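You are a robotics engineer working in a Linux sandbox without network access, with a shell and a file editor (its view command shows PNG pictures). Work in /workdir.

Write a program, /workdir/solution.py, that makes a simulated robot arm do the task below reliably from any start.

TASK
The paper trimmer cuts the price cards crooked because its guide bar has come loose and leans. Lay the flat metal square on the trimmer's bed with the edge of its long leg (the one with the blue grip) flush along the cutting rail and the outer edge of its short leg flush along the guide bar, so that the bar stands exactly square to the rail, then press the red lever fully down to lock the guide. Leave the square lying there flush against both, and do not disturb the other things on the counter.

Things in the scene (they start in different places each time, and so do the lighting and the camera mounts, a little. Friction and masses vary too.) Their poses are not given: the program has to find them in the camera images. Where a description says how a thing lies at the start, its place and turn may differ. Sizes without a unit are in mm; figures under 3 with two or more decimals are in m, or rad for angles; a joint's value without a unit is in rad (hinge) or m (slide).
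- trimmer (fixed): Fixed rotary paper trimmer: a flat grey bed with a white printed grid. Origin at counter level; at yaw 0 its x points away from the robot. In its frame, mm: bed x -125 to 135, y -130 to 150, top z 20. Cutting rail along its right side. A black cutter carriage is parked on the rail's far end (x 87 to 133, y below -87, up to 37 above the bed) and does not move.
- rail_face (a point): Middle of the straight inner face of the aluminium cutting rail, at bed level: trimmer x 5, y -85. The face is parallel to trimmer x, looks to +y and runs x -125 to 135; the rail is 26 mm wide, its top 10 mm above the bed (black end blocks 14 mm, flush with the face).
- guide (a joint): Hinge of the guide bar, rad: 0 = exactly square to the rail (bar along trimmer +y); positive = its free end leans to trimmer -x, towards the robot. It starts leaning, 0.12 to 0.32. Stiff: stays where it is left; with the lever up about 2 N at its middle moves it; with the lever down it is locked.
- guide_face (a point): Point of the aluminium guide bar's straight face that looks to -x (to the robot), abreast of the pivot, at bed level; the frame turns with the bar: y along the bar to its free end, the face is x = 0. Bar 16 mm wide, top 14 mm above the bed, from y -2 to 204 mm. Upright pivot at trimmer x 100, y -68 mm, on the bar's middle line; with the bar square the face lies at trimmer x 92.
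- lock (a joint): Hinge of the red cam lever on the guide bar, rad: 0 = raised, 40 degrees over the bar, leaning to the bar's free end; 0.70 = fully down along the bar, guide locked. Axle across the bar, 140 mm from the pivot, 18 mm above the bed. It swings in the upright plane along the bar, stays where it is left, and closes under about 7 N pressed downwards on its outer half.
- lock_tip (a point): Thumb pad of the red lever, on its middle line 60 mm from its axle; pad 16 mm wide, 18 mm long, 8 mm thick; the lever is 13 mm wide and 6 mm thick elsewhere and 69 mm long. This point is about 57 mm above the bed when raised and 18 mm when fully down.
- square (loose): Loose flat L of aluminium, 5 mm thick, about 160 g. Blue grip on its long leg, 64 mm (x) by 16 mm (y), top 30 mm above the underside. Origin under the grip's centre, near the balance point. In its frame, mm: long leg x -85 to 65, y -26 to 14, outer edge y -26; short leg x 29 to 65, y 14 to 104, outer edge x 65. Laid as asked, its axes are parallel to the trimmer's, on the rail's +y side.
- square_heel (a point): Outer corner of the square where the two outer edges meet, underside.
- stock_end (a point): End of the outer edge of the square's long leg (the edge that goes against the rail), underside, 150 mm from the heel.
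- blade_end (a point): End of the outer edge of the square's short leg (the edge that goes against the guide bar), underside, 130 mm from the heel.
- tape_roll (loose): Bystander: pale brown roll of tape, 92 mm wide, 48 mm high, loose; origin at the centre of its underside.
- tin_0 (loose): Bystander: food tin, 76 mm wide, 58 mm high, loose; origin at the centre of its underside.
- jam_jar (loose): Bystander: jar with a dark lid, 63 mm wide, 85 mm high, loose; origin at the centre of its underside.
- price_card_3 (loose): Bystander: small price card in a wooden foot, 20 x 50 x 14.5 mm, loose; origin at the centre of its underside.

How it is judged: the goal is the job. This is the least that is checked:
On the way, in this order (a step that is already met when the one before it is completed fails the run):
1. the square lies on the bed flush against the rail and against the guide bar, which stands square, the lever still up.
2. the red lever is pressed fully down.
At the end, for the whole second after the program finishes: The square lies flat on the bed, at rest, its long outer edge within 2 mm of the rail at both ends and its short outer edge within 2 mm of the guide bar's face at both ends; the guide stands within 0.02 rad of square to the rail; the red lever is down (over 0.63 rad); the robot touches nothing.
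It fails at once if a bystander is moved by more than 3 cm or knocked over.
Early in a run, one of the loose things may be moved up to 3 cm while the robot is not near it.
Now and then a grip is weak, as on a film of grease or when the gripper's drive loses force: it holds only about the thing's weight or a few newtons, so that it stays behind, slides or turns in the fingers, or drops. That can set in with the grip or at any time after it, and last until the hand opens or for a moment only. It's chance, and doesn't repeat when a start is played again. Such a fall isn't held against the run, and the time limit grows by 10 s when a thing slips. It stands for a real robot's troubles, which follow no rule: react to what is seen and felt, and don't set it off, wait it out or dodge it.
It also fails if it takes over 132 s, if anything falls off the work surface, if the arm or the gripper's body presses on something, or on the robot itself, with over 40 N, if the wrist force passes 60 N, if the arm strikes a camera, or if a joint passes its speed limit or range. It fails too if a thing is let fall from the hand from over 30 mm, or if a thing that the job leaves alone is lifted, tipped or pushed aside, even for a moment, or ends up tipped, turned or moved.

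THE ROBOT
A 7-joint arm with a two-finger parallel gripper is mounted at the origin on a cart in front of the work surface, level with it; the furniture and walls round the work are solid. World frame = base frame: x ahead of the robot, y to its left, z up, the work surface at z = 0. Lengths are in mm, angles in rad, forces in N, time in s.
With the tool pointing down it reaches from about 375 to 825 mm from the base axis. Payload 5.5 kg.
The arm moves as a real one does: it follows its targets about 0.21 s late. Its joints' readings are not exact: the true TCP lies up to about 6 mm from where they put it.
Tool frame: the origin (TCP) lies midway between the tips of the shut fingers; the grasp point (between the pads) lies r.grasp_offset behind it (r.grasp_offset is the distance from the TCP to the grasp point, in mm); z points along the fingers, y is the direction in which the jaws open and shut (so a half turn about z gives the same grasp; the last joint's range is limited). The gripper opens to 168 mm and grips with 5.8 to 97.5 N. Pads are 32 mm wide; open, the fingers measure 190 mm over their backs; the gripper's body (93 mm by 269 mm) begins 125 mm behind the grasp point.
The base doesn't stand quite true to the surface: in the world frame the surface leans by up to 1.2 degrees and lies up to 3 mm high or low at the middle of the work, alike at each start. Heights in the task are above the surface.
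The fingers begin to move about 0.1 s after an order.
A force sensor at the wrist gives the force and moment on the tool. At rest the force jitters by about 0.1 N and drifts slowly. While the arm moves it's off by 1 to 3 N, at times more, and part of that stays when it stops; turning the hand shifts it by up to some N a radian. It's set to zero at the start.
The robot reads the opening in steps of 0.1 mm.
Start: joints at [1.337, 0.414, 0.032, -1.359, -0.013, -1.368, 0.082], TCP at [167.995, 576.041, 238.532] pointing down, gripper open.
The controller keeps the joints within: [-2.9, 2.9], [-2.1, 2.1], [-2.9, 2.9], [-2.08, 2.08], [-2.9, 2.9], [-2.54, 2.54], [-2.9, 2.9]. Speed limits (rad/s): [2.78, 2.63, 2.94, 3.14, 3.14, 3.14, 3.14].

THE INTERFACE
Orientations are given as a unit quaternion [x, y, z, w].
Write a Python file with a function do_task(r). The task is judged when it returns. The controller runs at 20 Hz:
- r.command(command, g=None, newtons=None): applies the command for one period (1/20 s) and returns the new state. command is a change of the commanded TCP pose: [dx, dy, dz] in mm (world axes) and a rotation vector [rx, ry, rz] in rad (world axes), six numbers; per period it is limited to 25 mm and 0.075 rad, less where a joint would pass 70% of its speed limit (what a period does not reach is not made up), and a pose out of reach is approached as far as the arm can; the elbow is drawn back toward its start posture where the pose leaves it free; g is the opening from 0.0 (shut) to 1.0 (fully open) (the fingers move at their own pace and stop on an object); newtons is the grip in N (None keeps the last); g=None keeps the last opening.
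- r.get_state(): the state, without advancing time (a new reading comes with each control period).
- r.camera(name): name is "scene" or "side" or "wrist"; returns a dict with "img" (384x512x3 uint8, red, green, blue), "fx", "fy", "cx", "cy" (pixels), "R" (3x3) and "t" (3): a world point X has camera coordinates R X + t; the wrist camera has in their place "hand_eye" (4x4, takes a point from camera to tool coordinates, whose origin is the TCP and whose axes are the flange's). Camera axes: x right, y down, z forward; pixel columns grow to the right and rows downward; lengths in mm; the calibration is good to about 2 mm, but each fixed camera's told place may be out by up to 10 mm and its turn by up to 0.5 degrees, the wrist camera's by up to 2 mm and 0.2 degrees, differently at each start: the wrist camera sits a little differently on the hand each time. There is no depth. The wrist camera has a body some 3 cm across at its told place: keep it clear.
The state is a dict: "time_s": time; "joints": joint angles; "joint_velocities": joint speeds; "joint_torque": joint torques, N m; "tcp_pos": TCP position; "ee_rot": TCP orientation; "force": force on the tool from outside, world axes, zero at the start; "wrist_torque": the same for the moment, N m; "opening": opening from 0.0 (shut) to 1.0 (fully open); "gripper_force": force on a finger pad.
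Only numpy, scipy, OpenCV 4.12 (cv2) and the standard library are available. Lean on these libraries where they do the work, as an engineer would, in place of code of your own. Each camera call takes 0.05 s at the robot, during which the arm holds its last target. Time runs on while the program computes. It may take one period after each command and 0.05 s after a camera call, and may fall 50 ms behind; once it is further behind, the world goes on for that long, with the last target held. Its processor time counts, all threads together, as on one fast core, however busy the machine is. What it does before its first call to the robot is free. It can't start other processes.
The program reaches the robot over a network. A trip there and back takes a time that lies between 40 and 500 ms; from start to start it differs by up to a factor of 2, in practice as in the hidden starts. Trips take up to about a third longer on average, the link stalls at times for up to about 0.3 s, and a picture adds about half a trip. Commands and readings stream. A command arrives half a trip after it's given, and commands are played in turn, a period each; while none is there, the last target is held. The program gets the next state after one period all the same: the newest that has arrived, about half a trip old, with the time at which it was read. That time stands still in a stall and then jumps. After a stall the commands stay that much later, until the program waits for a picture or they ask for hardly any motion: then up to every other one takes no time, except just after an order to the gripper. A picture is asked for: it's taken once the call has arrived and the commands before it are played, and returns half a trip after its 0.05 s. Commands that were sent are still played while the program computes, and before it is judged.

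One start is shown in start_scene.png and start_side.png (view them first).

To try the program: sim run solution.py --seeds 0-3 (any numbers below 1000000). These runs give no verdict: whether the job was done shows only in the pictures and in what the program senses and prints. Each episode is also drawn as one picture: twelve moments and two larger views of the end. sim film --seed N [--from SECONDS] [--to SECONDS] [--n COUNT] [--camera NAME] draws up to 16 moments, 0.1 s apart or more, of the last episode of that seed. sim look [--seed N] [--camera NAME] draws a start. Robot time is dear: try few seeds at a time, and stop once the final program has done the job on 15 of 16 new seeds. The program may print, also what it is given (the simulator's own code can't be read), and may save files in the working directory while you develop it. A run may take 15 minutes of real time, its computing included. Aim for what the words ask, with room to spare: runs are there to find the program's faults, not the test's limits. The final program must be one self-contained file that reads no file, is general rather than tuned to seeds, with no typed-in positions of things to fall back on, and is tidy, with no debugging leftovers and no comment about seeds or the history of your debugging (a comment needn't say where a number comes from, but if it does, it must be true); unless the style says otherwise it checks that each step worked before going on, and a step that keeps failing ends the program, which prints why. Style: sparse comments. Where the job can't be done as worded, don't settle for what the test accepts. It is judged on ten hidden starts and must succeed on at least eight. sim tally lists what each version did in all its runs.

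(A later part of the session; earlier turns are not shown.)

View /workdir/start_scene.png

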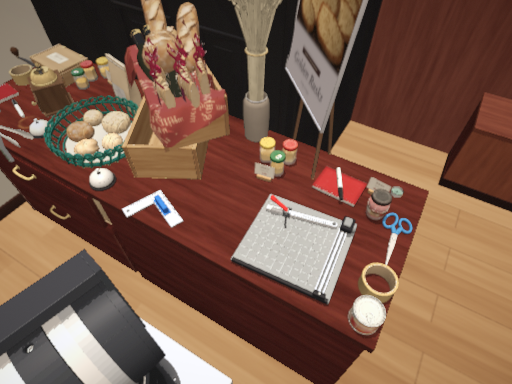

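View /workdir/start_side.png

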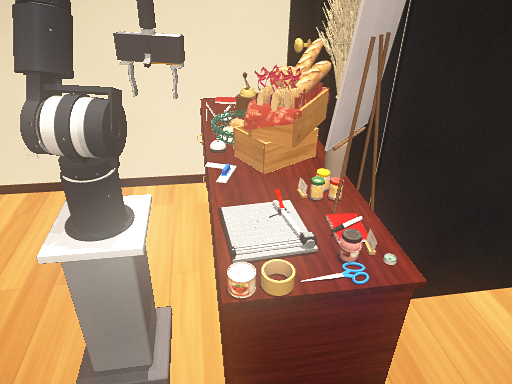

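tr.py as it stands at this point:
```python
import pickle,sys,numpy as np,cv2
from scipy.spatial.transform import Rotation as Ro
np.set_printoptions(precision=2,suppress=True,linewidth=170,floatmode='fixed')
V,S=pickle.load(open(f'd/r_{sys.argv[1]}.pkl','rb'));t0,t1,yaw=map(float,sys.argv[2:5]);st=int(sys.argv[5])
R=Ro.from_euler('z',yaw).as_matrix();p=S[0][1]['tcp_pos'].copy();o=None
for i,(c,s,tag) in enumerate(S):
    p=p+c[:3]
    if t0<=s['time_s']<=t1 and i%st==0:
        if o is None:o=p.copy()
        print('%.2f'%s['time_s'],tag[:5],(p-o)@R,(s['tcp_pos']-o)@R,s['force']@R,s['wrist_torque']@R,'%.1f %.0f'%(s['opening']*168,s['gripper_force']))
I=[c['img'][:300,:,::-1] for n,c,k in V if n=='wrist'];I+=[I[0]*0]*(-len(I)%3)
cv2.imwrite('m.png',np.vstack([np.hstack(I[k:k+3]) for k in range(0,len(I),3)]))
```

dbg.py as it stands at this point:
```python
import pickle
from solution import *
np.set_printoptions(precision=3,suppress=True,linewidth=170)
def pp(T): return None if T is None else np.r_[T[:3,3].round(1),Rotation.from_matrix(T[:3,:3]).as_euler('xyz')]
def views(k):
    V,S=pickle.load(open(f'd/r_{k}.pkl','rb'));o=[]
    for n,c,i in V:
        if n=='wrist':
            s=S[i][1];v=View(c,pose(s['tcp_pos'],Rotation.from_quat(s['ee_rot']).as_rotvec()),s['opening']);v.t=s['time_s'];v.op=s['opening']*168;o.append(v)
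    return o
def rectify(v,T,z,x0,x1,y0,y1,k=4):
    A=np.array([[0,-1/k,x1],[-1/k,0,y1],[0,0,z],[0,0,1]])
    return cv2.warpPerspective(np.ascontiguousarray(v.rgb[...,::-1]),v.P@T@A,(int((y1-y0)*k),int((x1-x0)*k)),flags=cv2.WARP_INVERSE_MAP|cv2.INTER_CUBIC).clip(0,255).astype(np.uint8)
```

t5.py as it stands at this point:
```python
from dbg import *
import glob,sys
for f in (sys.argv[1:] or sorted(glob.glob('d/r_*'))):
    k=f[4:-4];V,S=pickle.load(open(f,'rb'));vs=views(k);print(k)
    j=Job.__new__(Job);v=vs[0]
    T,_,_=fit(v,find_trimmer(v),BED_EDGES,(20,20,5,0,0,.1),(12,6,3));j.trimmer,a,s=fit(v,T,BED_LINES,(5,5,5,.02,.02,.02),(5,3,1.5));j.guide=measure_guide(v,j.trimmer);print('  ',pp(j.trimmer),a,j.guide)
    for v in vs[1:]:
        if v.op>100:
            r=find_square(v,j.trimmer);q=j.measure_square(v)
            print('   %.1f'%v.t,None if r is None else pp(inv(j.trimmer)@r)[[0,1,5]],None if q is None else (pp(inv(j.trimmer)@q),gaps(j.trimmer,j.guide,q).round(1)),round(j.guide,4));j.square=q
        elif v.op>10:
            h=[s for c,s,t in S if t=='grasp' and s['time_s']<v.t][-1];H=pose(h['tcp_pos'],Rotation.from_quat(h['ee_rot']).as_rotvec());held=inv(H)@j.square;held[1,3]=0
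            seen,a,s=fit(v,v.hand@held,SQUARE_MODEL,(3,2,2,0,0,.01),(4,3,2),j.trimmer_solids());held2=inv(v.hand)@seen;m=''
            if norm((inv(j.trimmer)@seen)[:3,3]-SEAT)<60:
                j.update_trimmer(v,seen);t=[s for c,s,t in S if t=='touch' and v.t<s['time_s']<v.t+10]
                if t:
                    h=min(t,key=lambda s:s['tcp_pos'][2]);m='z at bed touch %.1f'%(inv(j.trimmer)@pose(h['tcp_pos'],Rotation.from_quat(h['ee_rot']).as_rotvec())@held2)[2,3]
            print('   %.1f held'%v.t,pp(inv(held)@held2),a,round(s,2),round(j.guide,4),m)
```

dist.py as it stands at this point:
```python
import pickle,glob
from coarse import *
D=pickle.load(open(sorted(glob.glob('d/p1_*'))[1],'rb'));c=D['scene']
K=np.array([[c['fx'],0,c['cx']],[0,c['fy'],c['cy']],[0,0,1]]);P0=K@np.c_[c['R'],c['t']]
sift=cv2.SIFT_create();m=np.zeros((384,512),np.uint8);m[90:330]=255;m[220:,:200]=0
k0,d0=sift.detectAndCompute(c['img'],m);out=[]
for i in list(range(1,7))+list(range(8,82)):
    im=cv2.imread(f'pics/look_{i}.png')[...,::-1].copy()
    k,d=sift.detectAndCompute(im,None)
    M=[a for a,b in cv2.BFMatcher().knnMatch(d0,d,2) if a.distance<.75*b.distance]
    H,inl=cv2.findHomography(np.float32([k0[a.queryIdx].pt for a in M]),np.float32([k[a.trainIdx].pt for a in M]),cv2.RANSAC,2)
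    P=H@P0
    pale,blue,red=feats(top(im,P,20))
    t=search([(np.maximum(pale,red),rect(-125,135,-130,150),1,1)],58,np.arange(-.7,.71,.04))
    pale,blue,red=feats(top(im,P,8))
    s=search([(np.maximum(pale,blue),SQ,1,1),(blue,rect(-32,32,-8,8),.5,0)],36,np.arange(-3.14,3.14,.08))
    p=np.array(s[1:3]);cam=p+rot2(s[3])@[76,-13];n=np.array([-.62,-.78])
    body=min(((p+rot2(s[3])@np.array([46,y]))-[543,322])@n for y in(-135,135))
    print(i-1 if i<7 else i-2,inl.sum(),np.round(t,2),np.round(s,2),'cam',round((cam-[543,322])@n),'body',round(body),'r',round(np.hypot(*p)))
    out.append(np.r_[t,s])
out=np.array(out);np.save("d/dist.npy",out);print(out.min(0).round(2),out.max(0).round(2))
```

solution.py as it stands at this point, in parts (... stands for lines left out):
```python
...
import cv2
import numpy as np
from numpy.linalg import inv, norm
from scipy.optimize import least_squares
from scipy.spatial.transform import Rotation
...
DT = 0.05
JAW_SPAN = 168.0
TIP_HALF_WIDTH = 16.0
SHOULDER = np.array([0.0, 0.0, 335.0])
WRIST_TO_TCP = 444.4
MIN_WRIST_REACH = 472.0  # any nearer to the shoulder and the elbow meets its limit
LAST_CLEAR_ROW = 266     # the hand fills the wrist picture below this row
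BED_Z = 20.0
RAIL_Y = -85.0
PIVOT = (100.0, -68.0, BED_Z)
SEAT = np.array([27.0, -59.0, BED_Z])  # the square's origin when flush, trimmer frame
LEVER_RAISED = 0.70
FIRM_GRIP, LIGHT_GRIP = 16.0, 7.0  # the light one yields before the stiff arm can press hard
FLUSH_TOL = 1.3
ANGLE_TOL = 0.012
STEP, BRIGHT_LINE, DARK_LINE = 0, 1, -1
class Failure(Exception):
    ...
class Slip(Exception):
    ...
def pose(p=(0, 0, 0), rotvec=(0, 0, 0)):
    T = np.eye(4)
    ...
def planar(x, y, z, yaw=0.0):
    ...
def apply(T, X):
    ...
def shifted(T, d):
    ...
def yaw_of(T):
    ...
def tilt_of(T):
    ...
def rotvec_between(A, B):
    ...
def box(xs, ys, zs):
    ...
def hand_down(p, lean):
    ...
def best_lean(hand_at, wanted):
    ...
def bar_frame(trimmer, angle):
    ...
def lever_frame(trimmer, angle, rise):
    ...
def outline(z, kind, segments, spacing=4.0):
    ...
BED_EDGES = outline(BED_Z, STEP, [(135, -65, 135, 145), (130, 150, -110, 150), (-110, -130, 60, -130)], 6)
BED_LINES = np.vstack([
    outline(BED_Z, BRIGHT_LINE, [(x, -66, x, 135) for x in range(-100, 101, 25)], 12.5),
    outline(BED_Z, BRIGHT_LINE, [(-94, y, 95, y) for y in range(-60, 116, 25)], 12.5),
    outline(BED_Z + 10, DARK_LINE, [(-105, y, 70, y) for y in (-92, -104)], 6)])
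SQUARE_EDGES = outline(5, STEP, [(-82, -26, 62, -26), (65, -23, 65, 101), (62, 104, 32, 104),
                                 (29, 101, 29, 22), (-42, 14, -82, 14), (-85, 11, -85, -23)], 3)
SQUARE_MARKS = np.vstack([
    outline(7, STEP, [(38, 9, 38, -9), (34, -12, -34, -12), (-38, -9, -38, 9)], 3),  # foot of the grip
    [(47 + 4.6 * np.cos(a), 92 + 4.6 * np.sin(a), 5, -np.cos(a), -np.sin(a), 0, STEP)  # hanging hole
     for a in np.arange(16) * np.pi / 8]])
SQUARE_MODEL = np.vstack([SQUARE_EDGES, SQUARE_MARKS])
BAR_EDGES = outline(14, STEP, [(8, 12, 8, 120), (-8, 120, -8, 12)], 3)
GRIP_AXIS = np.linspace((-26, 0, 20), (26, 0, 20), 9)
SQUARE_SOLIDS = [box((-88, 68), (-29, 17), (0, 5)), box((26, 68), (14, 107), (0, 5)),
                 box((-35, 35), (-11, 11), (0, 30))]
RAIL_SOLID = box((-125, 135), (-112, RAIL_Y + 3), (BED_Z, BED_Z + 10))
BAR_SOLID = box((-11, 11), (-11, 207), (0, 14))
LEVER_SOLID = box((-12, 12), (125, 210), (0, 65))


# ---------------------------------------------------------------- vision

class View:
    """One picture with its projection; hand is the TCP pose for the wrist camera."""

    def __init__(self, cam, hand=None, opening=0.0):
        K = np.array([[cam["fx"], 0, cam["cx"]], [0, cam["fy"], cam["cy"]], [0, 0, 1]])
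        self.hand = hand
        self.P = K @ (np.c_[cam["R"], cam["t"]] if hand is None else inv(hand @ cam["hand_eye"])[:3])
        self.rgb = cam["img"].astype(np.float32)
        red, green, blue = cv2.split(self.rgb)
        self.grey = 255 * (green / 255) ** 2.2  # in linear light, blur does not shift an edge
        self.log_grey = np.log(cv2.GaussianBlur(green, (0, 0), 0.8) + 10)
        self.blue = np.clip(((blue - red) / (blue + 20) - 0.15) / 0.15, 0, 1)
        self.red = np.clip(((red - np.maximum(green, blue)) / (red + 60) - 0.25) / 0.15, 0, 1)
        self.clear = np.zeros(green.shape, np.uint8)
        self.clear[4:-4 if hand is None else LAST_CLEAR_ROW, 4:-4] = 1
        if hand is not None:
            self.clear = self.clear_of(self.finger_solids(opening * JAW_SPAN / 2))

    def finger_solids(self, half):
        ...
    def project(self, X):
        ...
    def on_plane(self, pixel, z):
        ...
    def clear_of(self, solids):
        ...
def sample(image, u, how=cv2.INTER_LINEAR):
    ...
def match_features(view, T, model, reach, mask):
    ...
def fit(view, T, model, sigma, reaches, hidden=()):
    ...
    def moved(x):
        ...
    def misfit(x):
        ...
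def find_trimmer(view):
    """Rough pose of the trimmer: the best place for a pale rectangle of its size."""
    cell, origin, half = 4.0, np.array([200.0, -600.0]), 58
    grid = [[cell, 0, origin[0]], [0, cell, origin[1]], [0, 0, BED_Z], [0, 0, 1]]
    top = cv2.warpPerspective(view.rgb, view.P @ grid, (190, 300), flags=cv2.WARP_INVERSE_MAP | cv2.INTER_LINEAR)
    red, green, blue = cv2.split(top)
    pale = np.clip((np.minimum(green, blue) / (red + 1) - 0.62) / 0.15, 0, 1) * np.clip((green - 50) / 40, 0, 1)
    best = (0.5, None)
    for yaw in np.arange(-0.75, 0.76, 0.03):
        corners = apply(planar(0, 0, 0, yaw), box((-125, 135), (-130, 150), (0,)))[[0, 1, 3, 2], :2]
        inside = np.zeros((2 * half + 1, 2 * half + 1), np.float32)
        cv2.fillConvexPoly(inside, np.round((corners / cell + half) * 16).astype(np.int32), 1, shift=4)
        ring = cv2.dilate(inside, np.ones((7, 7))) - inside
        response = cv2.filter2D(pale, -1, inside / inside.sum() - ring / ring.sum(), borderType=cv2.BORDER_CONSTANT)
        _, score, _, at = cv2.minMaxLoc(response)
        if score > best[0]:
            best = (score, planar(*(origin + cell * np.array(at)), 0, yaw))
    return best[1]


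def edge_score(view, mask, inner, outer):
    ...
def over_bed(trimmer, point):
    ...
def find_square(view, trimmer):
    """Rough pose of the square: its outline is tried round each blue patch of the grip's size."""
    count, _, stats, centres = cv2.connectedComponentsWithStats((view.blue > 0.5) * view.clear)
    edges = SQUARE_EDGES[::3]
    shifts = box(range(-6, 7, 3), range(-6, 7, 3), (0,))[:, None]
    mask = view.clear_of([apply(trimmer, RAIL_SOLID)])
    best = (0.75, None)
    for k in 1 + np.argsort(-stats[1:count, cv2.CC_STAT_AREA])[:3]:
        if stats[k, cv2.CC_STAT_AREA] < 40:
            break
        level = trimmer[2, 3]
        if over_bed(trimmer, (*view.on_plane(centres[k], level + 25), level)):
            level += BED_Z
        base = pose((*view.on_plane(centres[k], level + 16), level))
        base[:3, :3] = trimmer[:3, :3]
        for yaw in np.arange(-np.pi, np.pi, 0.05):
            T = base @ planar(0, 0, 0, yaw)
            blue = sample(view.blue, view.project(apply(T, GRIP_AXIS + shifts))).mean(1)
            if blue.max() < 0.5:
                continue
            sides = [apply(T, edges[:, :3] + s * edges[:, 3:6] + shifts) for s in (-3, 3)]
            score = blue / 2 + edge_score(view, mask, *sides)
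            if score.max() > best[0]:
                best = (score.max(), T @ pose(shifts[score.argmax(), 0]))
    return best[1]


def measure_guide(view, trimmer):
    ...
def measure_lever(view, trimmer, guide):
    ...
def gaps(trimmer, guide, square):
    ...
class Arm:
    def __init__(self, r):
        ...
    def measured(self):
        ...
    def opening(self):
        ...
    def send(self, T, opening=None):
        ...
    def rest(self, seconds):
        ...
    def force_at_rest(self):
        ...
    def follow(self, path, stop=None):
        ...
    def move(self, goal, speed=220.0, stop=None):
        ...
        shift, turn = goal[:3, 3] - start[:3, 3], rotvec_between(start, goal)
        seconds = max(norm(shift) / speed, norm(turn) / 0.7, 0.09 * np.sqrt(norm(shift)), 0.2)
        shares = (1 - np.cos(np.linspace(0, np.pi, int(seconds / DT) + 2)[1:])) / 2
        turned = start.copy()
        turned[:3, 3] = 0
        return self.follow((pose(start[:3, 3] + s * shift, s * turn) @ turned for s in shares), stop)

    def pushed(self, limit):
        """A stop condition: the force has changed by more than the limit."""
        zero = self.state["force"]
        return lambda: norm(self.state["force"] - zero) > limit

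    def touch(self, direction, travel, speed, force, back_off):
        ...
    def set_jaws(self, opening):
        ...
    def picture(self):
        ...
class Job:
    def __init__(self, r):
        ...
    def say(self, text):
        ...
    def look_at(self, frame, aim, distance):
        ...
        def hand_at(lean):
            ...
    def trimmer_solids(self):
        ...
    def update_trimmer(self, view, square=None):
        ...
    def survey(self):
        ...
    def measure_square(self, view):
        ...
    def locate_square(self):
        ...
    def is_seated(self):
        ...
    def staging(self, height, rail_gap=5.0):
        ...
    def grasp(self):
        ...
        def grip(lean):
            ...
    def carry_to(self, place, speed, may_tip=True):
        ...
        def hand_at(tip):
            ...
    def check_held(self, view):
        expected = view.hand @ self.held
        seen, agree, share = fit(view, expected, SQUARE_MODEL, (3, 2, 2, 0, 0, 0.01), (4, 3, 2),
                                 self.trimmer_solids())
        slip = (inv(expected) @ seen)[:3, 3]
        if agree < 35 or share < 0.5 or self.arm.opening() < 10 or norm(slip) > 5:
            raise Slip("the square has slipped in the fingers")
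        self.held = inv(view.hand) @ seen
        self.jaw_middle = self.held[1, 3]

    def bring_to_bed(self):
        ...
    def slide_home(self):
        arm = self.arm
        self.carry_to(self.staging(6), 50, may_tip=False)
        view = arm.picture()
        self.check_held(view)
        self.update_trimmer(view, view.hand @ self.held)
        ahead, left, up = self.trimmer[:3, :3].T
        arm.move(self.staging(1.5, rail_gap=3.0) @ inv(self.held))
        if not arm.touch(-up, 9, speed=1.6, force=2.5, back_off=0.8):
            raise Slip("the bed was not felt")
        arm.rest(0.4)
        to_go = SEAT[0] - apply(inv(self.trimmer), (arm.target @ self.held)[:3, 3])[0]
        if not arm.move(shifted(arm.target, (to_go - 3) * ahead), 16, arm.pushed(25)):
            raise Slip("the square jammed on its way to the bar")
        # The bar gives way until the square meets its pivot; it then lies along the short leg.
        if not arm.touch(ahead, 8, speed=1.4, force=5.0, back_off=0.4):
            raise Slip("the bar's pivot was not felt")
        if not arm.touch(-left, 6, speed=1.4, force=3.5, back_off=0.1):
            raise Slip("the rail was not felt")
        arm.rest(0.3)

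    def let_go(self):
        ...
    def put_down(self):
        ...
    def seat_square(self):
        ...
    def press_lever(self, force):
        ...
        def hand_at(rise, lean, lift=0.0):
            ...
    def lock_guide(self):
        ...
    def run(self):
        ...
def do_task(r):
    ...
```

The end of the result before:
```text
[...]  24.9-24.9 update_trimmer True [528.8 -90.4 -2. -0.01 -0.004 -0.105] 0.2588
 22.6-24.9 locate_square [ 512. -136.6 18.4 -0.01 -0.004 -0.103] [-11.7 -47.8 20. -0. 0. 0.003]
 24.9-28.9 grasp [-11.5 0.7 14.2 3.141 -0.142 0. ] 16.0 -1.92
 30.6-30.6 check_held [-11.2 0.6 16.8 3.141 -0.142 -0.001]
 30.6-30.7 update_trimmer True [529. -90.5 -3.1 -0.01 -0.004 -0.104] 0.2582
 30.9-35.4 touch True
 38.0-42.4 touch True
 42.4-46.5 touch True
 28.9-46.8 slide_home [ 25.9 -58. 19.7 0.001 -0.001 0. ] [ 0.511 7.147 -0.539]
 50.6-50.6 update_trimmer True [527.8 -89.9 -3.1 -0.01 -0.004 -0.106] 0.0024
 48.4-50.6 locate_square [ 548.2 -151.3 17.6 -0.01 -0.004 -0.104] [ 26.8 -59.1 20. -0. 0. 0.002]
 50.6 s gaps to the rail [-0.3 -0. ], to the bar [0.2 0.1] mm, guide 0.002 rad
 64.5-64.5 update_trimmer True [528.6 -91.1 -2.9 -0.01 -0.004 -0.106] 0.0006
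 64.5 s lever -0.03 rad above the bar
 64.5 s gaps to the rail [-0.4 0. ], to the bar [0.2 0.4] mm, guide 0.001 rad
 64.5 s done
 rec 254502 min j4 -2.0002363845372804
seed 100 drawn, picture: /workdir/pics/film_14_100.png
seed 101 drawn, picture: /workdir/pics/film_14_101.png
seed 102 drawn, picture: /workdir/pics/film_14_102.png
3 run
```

```bash
cd /workdir; python3 tr.py 259147 28.5 40 -.089 4; echo; python3 tr.py 259147 52.5 58 -.089 3;  python3 tr.py 272472 0 0 0 1; cp m.png m2.png; python3 tr.py 272472 19 26 -.234 4;
```

View /workdir/m2.png

```text
28.54 grasp [0.00 0.00 0.00] [0.09 0.25 0.94] [ 0.18 -1.30 -0.58] [-0.02  0.01  0.02] 16.3 0
28.73 grasp [0.00 0.00 0.00] [0.12 0.25 0.90] [ 0.59 -0.93  0.35] [-0.06 -0.05  0.03] 16.0 7
28.93 carry [-0.12 -0.30  0.45] [0.23 0.20 0.69] [ 0.18 -0.93  0.51] [-0.01  0.02  0.04] 16.0 5
29.13 carry [-1.66 -4.17  6.33] [0.25 0.33 0.54] [ 0.24 -1.05 -0.09] [-0.03 -0.03  0.02] 16.0 5
29.32 slide [-1.78 -4.47  6.79] [0.23 0.33 0.52] [ 0.36 -1.38 -0.07] [-0.05 -0.04  0.01] 16.0 5
29.49 slide [-1.78 -4.47  6.79] [0.22 0.33 0.52] [ 0.38 -1.48  0.13] [-0.08 -0.05  0.01] 16.0 5
30.63 slide [-1.92 -4.72  6.33] [-1.92 -4.04  7.09] [ 0.20 -0.37 -0.76] [0.09 0.05 0.02] 16.0 5
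30.83 slide [-3.26 -7.04  2.03] [-1.72 -4.13  7.31] [ 0.02 -0.21 -0.84] [0.09 0.05 0.02] 16.0 5
31.11 touch [-3.26 -7.04  2.03] [-1.67 -4.18  7.34] [ 0.10 -0.25 -0.76] [0.07 0.04 0.02] 16.0 5
31.26 touch [-3.26 -7.04  2.03] [-1.66 -4.18  7.35] [ 0.04 -0.52 -0.76] [0.07 0.05 0.03] 16.0 5
31.50 touch [-3.26 -7.04  2.03] [-1.66 -4.22  7.35] [ 0.41  0.01 -0.92] [ 0.11 -0.01  0.02] 16.0 5
31.68 touch [-3.26 -7.04  2.03] [-1.89 -6.28  7.35] [-0.23 -0.44 -0.43] [0.13 0.14 0.02] 16.0 5
31.92 touch [-3.26 -7.04  2.03] [-2.61 -9.00  4.76] [ 0.14 -1.46  0.17] [-0.13  0.01  0.01] 16.0 5
32.09 touch [-3.26 -7.04  2.03] [-3.12 -7.65  3.18] [ 0.59 -0.93 -0.21] [-0.11  0.00 -0.00] 16.0 5
32.29 touch [-3.26 -7.04  1.95] [-3.12 -7.11  2.79] [ 0.25 -1.00  0.47] [-0.12  0.00  0.01] 16.0 5
32.53 touch [-3.26 -7.05  1.63] [-3.16 -6.88  2.62] [-0.02 -0.89  0.27] [-0.12  0.00  0.00] 16.0 5
32.72 touch [-3.26 -7.05  1.31] [-3.17 -6.82  2.57] [ 0.00 -0.94  0.14] [-0.12  0.01  0.00] 16.0 5
32.94 touch [-3.26 -7.06  0.99] [-3.17 -6.79  2.56] [-0.01 -1.03  0.23] [-0.12  0.01 -0.00] 16.0 5
33.13 touch [-3.26 -7.06  0.67] [-3.16 -6.79  2.50] [-0.14 -0.86  0.50] [-0.11  0.03  0.01] 16.0 5
33.32 touch [-3.25 -7.07  0.35] [-3.13 -6.62  2.11] [-0.19 -1.14  0.51] [-0.12  0.01  0.00] 16.0 5
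33.48 touch [-3.25 -7.07  0.03] [-3.13 -6.57  1.81] [ 0.18 -0.61  0.65] [ 0.00  0.01 -0.00] 16.0 5
33.67 touch [-3.25 -7.07 -0.29] [-3.18 -6.65  1.52] [-0.04  0.07  0.63] [0.17 0.02 0.03] 16.0 5
33.86 touch [-3.25 -7.08 -0.61] [-3.18 -6.76  1.23] [-0.25  0.05  0.23] [0.18 0.03 0.03] 16.0 5
34.12 touch [-3.25 -7.08 -0.93] [-3.17 -6.77  0.99] [0.13 0.06 0.56] [0.17 0.04 0.03] 16.0 5
34.33 touch [-3.25 -7.09 -1.25] [-3.14 -6.78  0.69] [ 0.10 -0.06  0.25] [0.18 0.02 0.02] 16.0 5
34.43 touch [-3.25 -7.09 -1.57] [-3.15 -6.78  0.44] [0.14 0.11 0.35] [0.19 0.01 0.03] 16.0 5
34.58 touch [-3.25 -7.10 -1.89] [-3.17 -6.80  0.14] [-0.33  0.25  0.09] [0.19 0.02 0.03] 16.0 5
34.93 touch [-3.25 -7.10 -2.21] [-3.16 -6.81 -0.47] [-0.12  0.25  0.89] [0.19 0.04 0.02] 16.0 5
35.13 touch [-3.24 -7.10 -2.53] [-3.15 -6.81 -0.78] [-0.24  0.29  0.79] [0.17 0.03 0.02] 16.0 5
35.28 touch [-3.24 -7.11 -2.85] [-3.15 -6.81 -1.00] [-0.04 -0.10  0.53] [0.18 0.03 0.03] 16.0 5
35.47 touch [-3.24 -7.11 -3.17] [-3.15 -6.81 -1.28] [-0.37  0.16  0.66] [0.19 0.03 0.03] 16.0 5
35.67 touch [-3.24 -7.12 -3.49] [-3.15 -6.82 -1.62] [0.10 0.22 0.58] [0.19 0.04 0.03] 16.0 5
35.89 touch [-3.24 -7.12 -3.81] [-3.17 -6.82 -1.98] [0.28 0.03 0.92] [0.19 0.03 0.03] 16.0 5
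36.09 touch [-3.24 -7.13 -4.13] [-3.14 -6.83 -2.24] [0.28 0.29 0.88] [0.19 0.01 0.02] 16.0 5
36.29 touch [-3.24 -7.13 -4.45] [-3.14 -6.84 -2.56] [0.08 0.04 0.82] [0.20 0.01 0.02] 16.0 5
36.51 touch [-3.24 -7.13 -4.77] [-3.15 -6.84 -2.91] [ 0.25 -0.29  0.62] [0.19 0.02 0.04] 16.0 5
36.74 touch [-3.24 -7.14 -5.09] [-3.15 -6.84 -3.35] [ 0.18 -0.10  0.25] [0.19 0.01 0.04] 16.0 5
36.94 touch [-3.23 -7.14 -5.41] [-3.15 -6.85 -3.68] [-0.28 -0.00  0.51] [0.20 0.02 0.03] 16.0 5
37.13 touch [-3.23 -7.15 -5.73] [-3.14 -6.86 -3.95] [ 0.20 -0.26  0.41] [0.18 0.02 0.03] 16.0 5
37.33 touch [-3.23 -7.15 -6.05] [-3.13 -6.86 -4.26] [-0.09 -0.24  0.52] [0.18 0.03 0.05] 16.0 5
37.52 touch [-3.23 -7.16 -6.37] [-3.15 -6.86 -4.62] [-0.16 -0.29  0.36] [0.19 0.03 0.04] 16.0 5
37.64 touch [-3.23 -7.16 -6.69] [-3.15 -6.86 -4.83] [-0.35 -0.50  0.56] [0.18 0.04 0.04] 16.0 5
37.93 touch [-3.23 -7.16 -6.97] [-3.13 -6.87 -5.25] [ 0.15 -0.31  0.35] [0.20 0.01 0.05] 16.0 5
38.13 touch [-3.23 -7.16 -6.97] [-3.14 -6.87 -5.57] [ 0.11 -0.06  0.10] [0.20 0.02 0.04] 16.0 5
38.23 touch [-3.23 -7.16 -6.97] [-3.15 -6.87 -5.72] [ 0.09 -0.26  0.07] [0.20 0.00 0.05] 16.0 5
38.42 touch [-3.23 -7.16 -6.97] [-3.14 -6.89 -5.88] [-0.01 -0.21  0.22] [0.20 0.03 0.05] 16.0 5
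38.58 touch [-3.23 -7.16 -6.97] [-3.12 -6.89 -6.10] [-0.33 -0.23  0.20] [0.19 0.03 0.03] 16.0 5
38.94  [-3.22 -7.14 -6.92] [-3.15 -6.89 -6.44] [ 0.05 -0.07  0.15] [0.19 0.01 0.04] 16.0 5
39.13  [-3.15 -6.88 -6.44] [-3.15 -6.89 -6.45] [-0.19 -0.17  0.09] [0.19 0.01 0.03] 16.0 5
39.33 put_d [-3.15 -6.88 -6.44] [-3.15 -6.89 -6.45] [-0.19 -0.25  0.08] [0.20 0.02 0.03] 16.0 5
39.53 put_d [-3.15 -6.88 -6.44] [-3.15 -6.89 -6.45] [-0.14 -0.25  0.20] [0.19 0.03 0.02] 16.0 5
39.70 put_d [-3.15 -6.88 -6.44] [-3.15 -6.89 -6.45] [-0.12 -0.16  0.20] [0.20 0.03 0.04] 16.0 5
39.89 put_d [-3.15 -6.88 -6.44] [-3.55 -6.84 -6.60] [ 0.49 -1.33 -0.20] [-0.04 -0.08  0.01] 16.0 5

52.58 touch [0.00 0.00 0.00] [-0.06  0.31  1.68] [ 0.11 -0.61 -2.18] [-0.01  0.06  0.02] 15.9 16
52.75 touch [ 0.00 -0.00 -0.24] [0.05 0.29 1.49] [ 0.35 -0.58 -2.31] [-0.02  0.05  0.02] 15.9 16
52.90 touch [ 0.00 -0.01 -0.48] [0.09 0.29 1.31] [ 0.30 -0.42 -2.20] [-0.01  0.05  0.01] 15.9 16
52.92 touch [ 0.00 -0.01 -0.72] [0.09 0.29 1.27] [ 0.27 -0.64 -2.23] [-0.01  0.05  0.02] 15.9 16
53.20 touch [ 0.00 -0.01 -0.96] [0.09 0.28 0.84] [ 0.32 -0.45 -2.17] [-0.01  0.04  0.01] 15.9 16
53.35 touch [ 0.00 -0.02 -1.20] [0.08 0.28 0.53] [-0.00 -0.90 -2.09] [-0.02  0.05  0.02] 15.9 16
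53.48 touch [ 0.00 -0.02 -1.44] [0.07 0.28 0.38] [ 0.29 -0.73 -2.35] [-0.02  0.05  0.02] 15.9 16
53.63 touch [ 0.01 -0.02 -1.68] [0.13 0.27 0.18] [ 0.15 -0.71 -2.01] [-0.03  0.03  0.01] 15.9 16
53.79 touch [ 0.01 -0.03 -1.92] [ 0.09  0.27 -0.17] [ 0.27 -0.34 -2.10] [-0.01  0.04  0.01] 15.9 16
53.93 touch [ 0.01 -0.03 -2.16] [ 0.09  0.26 -0.40] [-0.02 -0.50 -1.90] [-0.02  0.06  0.03] 15.9 16
54.08 touch [ 0.01 -0.03 -2.40] [ 0.10  0.26 -0.62] [ 0.43 -0.57 -1.58] [-0.01  0.06  0.01] 15.9 16
54.22 touch [ 0.01 -0.04 -2.64] [ 0.11  0.25 -0.79] [-0.11  0.55  6.02] [0.29 0.25 0.01] 15.9 16
54.37 slide [-0.00  0.00  0.01] [ 0.11  0.25 -0.80] [-0.54  0.88  8.94] [0.35 0.30 0.00] 15.9 16
54.52 slide [-0.00  0.00  0.01] [ 0.11  0.25 -0.82] [-2.69  3.06 21.98] [0.91 0.87 0.01] 15.9 16
54.64 slide [-0.00  0.00  0.01] [ 0.11  0.25 -0.83] [-2.96  3.36 25.64] [ 0.95  0.93 -0.01] 15.9 16
54.79 slide [0.48 0.00 0.01] [ 0.11  0.25 -0.83] [-4.68  4.08 28.82] [1.17 1.38 0.01] 15.9 16
54.98 slide [1.90 0.00 0.02] [ 0.11  0.25 -0.86] [-4.17  4.65 33.44] [1.37 1.22 0.02] 15.9 16
55.12 slide [4.14 0.00 0.02] [ 0.11  0.25 -0.86] [-4.37  4.76 33.69] [1.38 1.22 0.01] 15.9 16
55.27 slide [7.08 0.00 0.03] [ 0.12  0.25 -0.86] [-4.17  4.87 33.56] [1.37 1.22 0.01] 15.9 16
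55.43 slide [10.49  0.00  0.04] [ 0.11  0.25 -0.86] [-4.23  4.86 33.61] [1.38 1.24 0.01] 15.9 16
55.57 slide [14.15  0.00  0.05] [ 0.11  0.25 -0.86] [-4.35  4.93 33.66] [1.38 1.22 0.01] 15.9 16
55.66 slide [17.81  0.00  0.07] [ 0.34  0.22 -0.80] [-0.68 -0.06  2.14] [0.05 0.36 0.02] 15.9 16
55.81  [19.42  0.01  0.04] [ 2.17  0.54 -0.64] [ 0.01 -0.26 -1.80] [-0.01  0.06  0.00] 15.9 16
55.99  [10.74  0.18 -0.36] [5.73 0.74 0.06] [ 0.68 -0.77 -1.75] [-0.01  0.07  0.01] 15.9 16
56.18  [ 2.06  0.35 -0.75] [9.81 0.57 0.33] [ 0.26 -1.19 -2.68] [-0.03  0.06  0.01] 15.9 16
56.34 put_d [ 1.35  0.36 -0.78] [12.99  0.47  0.32] [-1.83 -0.46 -2.29] [0.01 0.58 0.20] 15.9 16
56.49 put_d [ 1.35  0.36 -0.78] [16.89  0.38  0.44] [-1.13 -0.36 -2.26] [0.02 0.57 0.20] 15.9 16
56.64 put_d [ 1.35  0.36 -0.78] [18.54  0.30  0.34] [-1.61 -0.25 -1.72] [0.04 0.47 0.16] 15.9 16
56.79 put_d [ 1.35  0.36 -0.78] [12.56  0.87 -0.94] [ 6.84  0.04 28.86] [ 0.20 -1.93 -0.03] 15.9 16
56.94 put_d [ 1.35  0.36 -0.78] [ 4.64  1.24 -0.82] [-1.05  0.58 -1.49] [-0.01  0.07  0.02] 16.0 7
57.10 put_d [ 1.35  0.36 -0.78] [ 1.66  0.35 -0.55] [-0.16 -0.48 -2.03] [-0.04  0.06  0.02] 16.0 7
57.23 put_d [ 1.35  0.36 -0.78] [ 1.60  0.48 -0.53] [ 0.13 -0.83 -2.28] [-0.03  0.06  0.01] 16.0 7
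57.38 let_g [ 1.35  0.36 -0.78] [ 1.44  0.60 -0.47] [ 0.02 -0.33 -2.38] [-0.00  0.05  0.02] 16.0 7
57.47 let_g [ 1.35  0.36 -0.78] [ 1.43  0.57 -0.38] [ 0.20 -0.36 -2.20] [-0.02  0.05  0.01] 16.0 7
57.61 let_g [ 1.35  0.36 -0.78] [ 1.44  0.51 -0.27] [ 0.29 -0.43 -2.25] [-0.02  0.06  0.01] 16.0 7
57.71 let_g [ 1.35  0.36 -0.78] [ 1.43  0.49 -0.25] [ 0.35 -0.50 -2.15] [-0.01  0.04  0.01] 16.0 7
57.83 let_g [ 1.35  0.36 -0.78] [ 1.42  0.47 -0.25] [ 0.20 -0.39 -2.17] [-0.02  0.05  0.01] 16.0 7
19.14 carry [0.00 0.00 0.00] [  0.03  -0.36 -38.68] [-2.24  0.58 16.29] [0.53 0.28 0.04] 16.0 7
19.31 carry [-0.05  0.03  6.70] [ -0.01  -0.50 -38.63] [-0.95 -0.04 -0.95] [-0.23  0.23 -0.00] 16.0 7
19.46  [-0.05  0.03  6.70] [ -1.47  -2.11 -36.60] [-0.59 -0.12 -2.44] [-0.37  0.19 -0.00] 16.0 7
19.80  [-0.05  0.03  6.70] [ 0.13  1.02 -7.51] [-1.11 -0.55 -0.24] [-0.32  0.18 -0.01] 16.0 7
20.77 carry [ 0.95 -1.46  6.73] [ 0.22 -0.01  7.07] [-1.06  0.14 -1.58] [-0.32  0.18 -0.01] 15.9 16
21.03 carry [  8.80 -13.08   6.95] [0.30 0.07 7.28] [-0.84  0.13 -1.41] [-0.34  0.17 -0.00] 15.9 16
21.22 carry [ 23.48 -34.86   7.37] [0.12 0.26 7.32] [-1.18  0.05 -1.52] [-0.33  0.18 -0.01] 15.9 16
21.43 carry [ 43.13 -64.00   7.93] [ 1.77 -2.33  7.68] [-1.10  1.42 -2.04] [-0.28  0.22  0.01] 15.9 16
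21.61 carry [ 65.25 -96.80   8.56] [  8.16 -11.75   8.91] [-2.36 -0.51 -1.02] [-0.34  0.30  0.01] 15.9 16
21.81 carry [  87.01 -129.07    9.18] [ 21.49 -28.19  11.12] [-1.61 -0.23 -1.95] [-0.32  0.21 -0.02] 15.9 16
22.00 carry [ 105.64 -156.69    9.72] [ 34.26 -49.51  10.78] [-2.92  0.70 -0.05] [-0.19  0.31  0.00] 15.9 16
22.21 carry [ 118.76 -176.14   10.09] [ 54.41 -82.54  10.36] [-1.36  1.13 -1.39] [-0.22  0.35 -0.01] 15.9 16
22.37 carry [ 124.69 -184.95   10.26] [  73.20 -107.24   11.09] [-0.95 -0.20 -2.08] [-0.20  0.37 -0.02] 15.9 16
22.54 carry [ 124.94 -190.34   10.35] [  92.69 -133.41   11.77] [-2.25  0.73 -1.89] [-0.15  0.39 -0.03] 15.9 16
22.82 carry [ 124.90 -211.53   10.73] [ 114.70 -166.30   12.24] [-3.34  1.50 -1.26] [-0.09  0.39 -0.03] 15.9 16
23.03 carry [ 124.84 -245.26   11.32] [ 123.00 -180.14   11.69] [-2.13  0.65 -1.56] [-0.05  0.38 -0.04] 15.9 16
23.18 carry [ 124.77 -284.84   12.01] [ 124.75 -185.47   11.28] [-2.82  1.75 -2.08] [ 0.04  0.47 -0.02] 15.9 16
23.42 carry [ 124.70 -322.43   12.67] [ 124.54 -205.28   10.40] [-2.69  1.63 -0.64] [ 0.09  0.42 -0.02] 15.9 16
23.62 carry [ 124.65 -350.59   13.16] [ 124.18 -236.95   11.78] [-0.93  0.96 -3.02] [ 0.07  0.39 -0.02] 15.9 16
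23.80 carry [ 124.63 -363.75   13.39] [ 124.45 -270.45   12.65] [-2.39  2.37 -1.43] [ 0.03  0.39 -0.02] 15.9 16
23.97 carry [ 127.33 -364.81   11.46] [ 124.87 -302.69   13.32] [-1.98  2.63 -2.62] [-0.02  0.39 -0.03] 15.9 16
24.18 carry [ 137.27 -366.65    4.31] [ 126.50 -337.83   14.21] [-2.12 -0.31 -1.24] [-0.06  0.39 -0.04] 15.9 16
24.38 carry [ 148.19 -368.67   -3.55] [ 125.48 -358.47   14.09] [-2.27  0.16 -1.35] [-0.09  0.37 -0.04] 15.9 16
24.60 carry [ 152.86 -369.53   -6.91] [ 124.92 -363.09   13.30] [-2.54  1.24 -1.12] [ 0.00  0.36 -0.02] 15.9 16
24.82 slide [ 152.86 -369.53   -6.91] [ 133.17 -364.59    7.49] [-1.50  1.59 -1.84] [ 0.00  0.37 -0.02] 15.9 16
25.01 slide [ 152.86 -369.53   -6.91] [ 143.28 -367.45   -0.69] [-2.03  1.74 -1.07] [-0.02  0.39 -0.02] 15.9 16
25.89 slide [ 152.93 -369.96   -8.53] [ 153.24 -369.09   -6.68] [-2.33  1.00 -1.45] [-0.00  0.42 -0.03] 15.9 16
```

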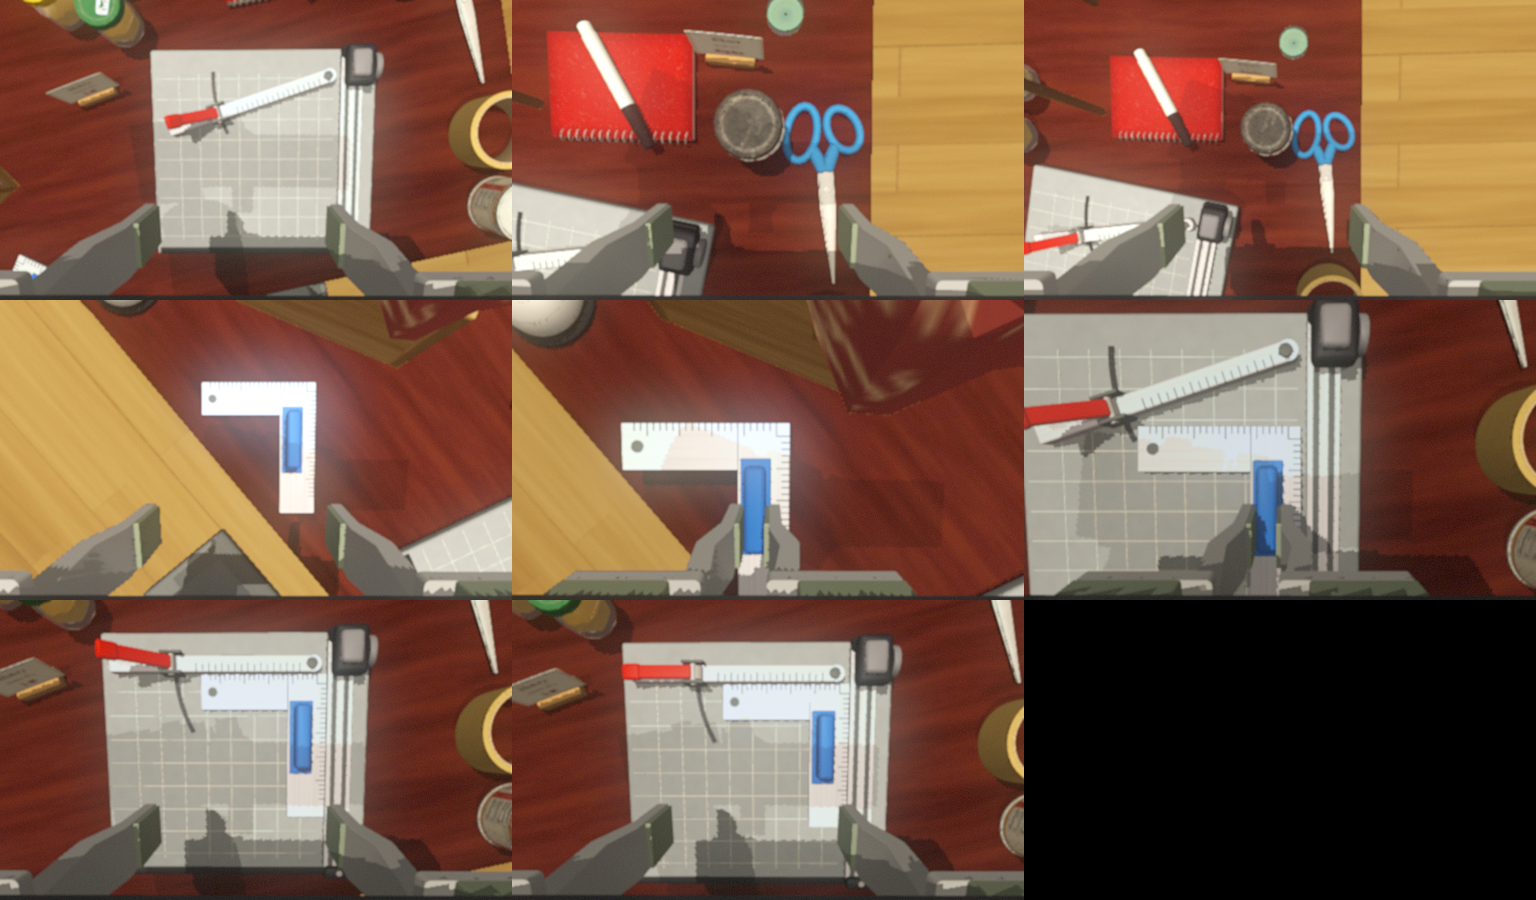

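```bash
cd /workdir; cat > t6.py <<'E'
from dbg import *
V,S=pickle.load(open('d/r_272472.pkl','rb'));out=[]
for n,c,i in V:
    if n!='wrist':
        v=View(c);T=find_trimmer(v);print(n,pp(T),pp(find_square(v,T)))
        print(cv2.connectedComponentsWithStats((v.blue>.5)*v.clear)[2])
        out.append(cv2.resize(np.vstack([v.rgb[140:270,100:440,::-1],np.dstack([v.blue[140:270,100:440]*255]*3)]).astype(np.uint8),None,fx=2.8,fy=2.8,interpolation=cv2.INTER_NEAREST))
cv2.imwrite('m.png',np.hstack(out))
E
python3 t6.py
```

View /workdir/m.png

```text
scene [564.   -88.     0.     0.     0.    -0.24] [ 741.6   -356.1      0.       0.       0.      -0.032]
[[     0      0    512    384 195037]
 [    81     82     63     19    295]
 [   107     82      1      1      1]
 [    52     90     79     63    800]
 [   126     93      1      1      1]
 [    94     94      2      2      2]
 [   127     95      1      1      1]
 [   133     95      6      9     10]
 [    85    105      1      2      2]
 [    88    105      2      1      2]
 [    76    107      2      2      2]
 [    62    121      2      2      2]
 [    71    123      4     11     12]
 [    72    135      1      2      2]
 [   127    134      2      1      2]
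 [   172    184     11     22    146]
 [   386    199     30     22    291]]
scene [564.   -88.     0.     0.     0.    -0.24] [460.1   263.6     0.      0.      0.      0.868]
[[     0      0    512    384 196173]
 [   170    180     11     21    145]
 [   386    199     30     22    290]]
```

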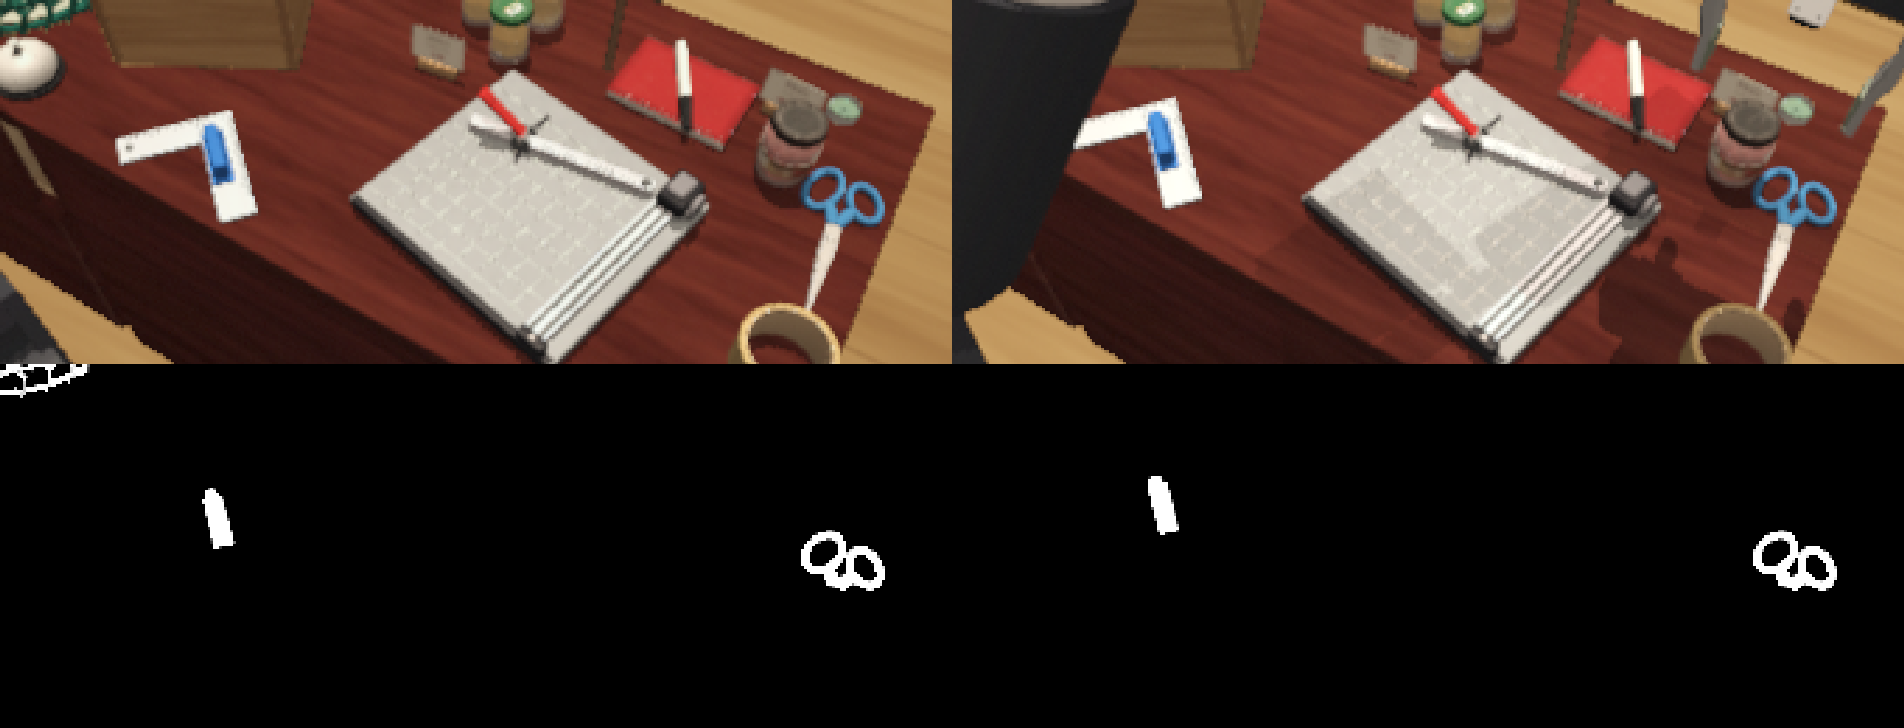

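```bash
cd /workdir; python3 - <<'E'
s=open('solution.py').read()
def rep(a,b):
    global s
    assert s.count(a)==1,(a,s.count(a)); s=s.replace(a,b)
def between(a,b,new):
    global s
    i=s.index(a);j=s.index(b,i);s=s[:i]+new+s[j:]
between("        self.blue = ","        self.clear = np.zeros",'''        self.blue = ramp((blue - red) / (blue + 20), 0.18, 0.33) * ramp((blue - green) / (blue + 20), 0.04, 0.12)
        self.red = ramp((red - np.maximum(green, blue)) / (red + 60), 0.25, 0.4)
        self.pale = ramp(np.minimum(green, blue) / (red + 1), 0.6, 0.75) * ramp(green, 45, 80)
''')
rep("class View:",'''def ramp(x, low, high):
    return np.clip((x - low) / (high - low), 0, 1)


class View:''')
between("    top = cv2.warp","    best = (0.5",'''    pale = cv2.warpPerspective(view.pale, view.P @ grid, (190, 300), flags=cv2.WARP_INVERSE_MAP | cv2.INTER_LINEAR)
''')
rep("SQUARE_SOLIDS = ","BARE_METAL = np.vstack([box((-75, -55, 50), (-16, 4), (5,)), box((38, 56), (25, 45, 65, 80), (5,))])\nSQUARE_SOLIDS = ")
rep("""    for k in 1 + np.argsort(-stats[1:count, cv2.CC_STAT_AREA])[:3]:
        if stats[k, cv2.CC_STAT_AREA] < 40:
            break
""","""    for k in 1 + np.flatnonzero(stats[1:, cv2.CC_STAT_AREA] > 40):
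""")
rep("    count, _, stats","    _, _, stats")
rep("each blue patch of the grip's size","each blue patch")
rep("""            if blue.max() < 0.5:
""","""            metal = sample(view.pale, view.project(apply(T, BARE_METAL + shifts))).mean(1)
            if blue.max() < 0.5 or metal.max() < 0.65:
""")
between("    def pushed(self","    def touch",'''    def pushed(self, limit, axes=np.eye(3)):
        """A stop condition: the force along the axes has changed by more than the limit."""
        zero = self.state["force"]
        return lambda: norm(axes @ (self.state["force"] - zero)) > limit

''')
between("        if not arm.touch(-up","        to_go =","")
rep("ahead, left, up =","ahead, left, _ =")
rep("self.staging(1.5, rail_gap=3.0)","self.staging(2.0, rail_gap=3.0)")
rep("16, arm.pushed(25))","16, arm.pushed(15, ahead))")
rep("""        self.held = inv(view.hand) @ seen
""","""        if self.arm.state["gripper_force"] < 0.4 * FIRM_GRIP:
            raise Slip("the fingers have lost their force")
        self.held = inv(view.hand) @ seen
""")
open('solution.py','w').write(s)
E
cat > t7.py <<'E'
from dbg import *
import glob
D=pickle.load(open(sorted(glob.glob('d/p1_*'))[1],'rb'));c=D['scene'];ref=np.load('d/dist.npy')
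P0=View(c).P
sift=cv2.SIFT_create();m=np.zeros((384,512),np.uint8);m[90:330]=255;m[220:,:200]=0
k0,d0=sift.detectAndCompute(c['img'],m);E=[]
for i,d0_ in zip(list(range(1,7))+list(range(8,82)),ref):
    im=cv2.imread(f'pics/look_{i}.png')[...,::-1].copy()
    k,d=sift.detectAndCompute(im,None)
    M=[a for a,b in cv2.BFMatcher().knnMatch(d0,d,2) if a.distance<.75*b.distance]
    H,inl=cv2.findHomography(np.float32([k0[a.queryIdx].pt for a in M]),np.float32([k[a.trainIdx].pt for a in M]),cv2.RANSAC,2)
    v=View(dict(c,img=im));v.P=H@P0;T=find_trimmer(v);Q=None if T is None else find_square(v,T)
    if Q is None: print(i,'FAIL',T is None);continue
    E.append(np.r_[pp(T)[[0,1,5]]-d0_[1:4],pp(Q)[[0,1,5]]-d0_[5:8]])
print(len(E),np.abs(E).max(0))
E
python3 t7.py; cp old/r_2{66700,68129,68321,74114,74380}.pkl d/; python3 t5.py | sed 's/array//g; s/  */ /g' | cut -c1-150 | awk '/None/||/^[0-9]/{print} /held/{n++; if($0!~/ (1\.0|0\.[89][0-9]*) /)print}'
```

```text
80 [6.    2.    0.04  5.8   6.1   0.072]
254502
259147
 30.6 held [ 1.8 0.2 -0.6 0. 0. -0.002] 106 0.77 0.184 z at bed touch 13.0
266700
268129
268321
270350
272472
 7.7 None None 0.3157
 10.0 None None 0.3157
 25.8 held [ 1.5 -0.3 0.5 0. 0. 0.002] 61 0.45 0.317 z at bed touch 23.9
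274114
274380
```

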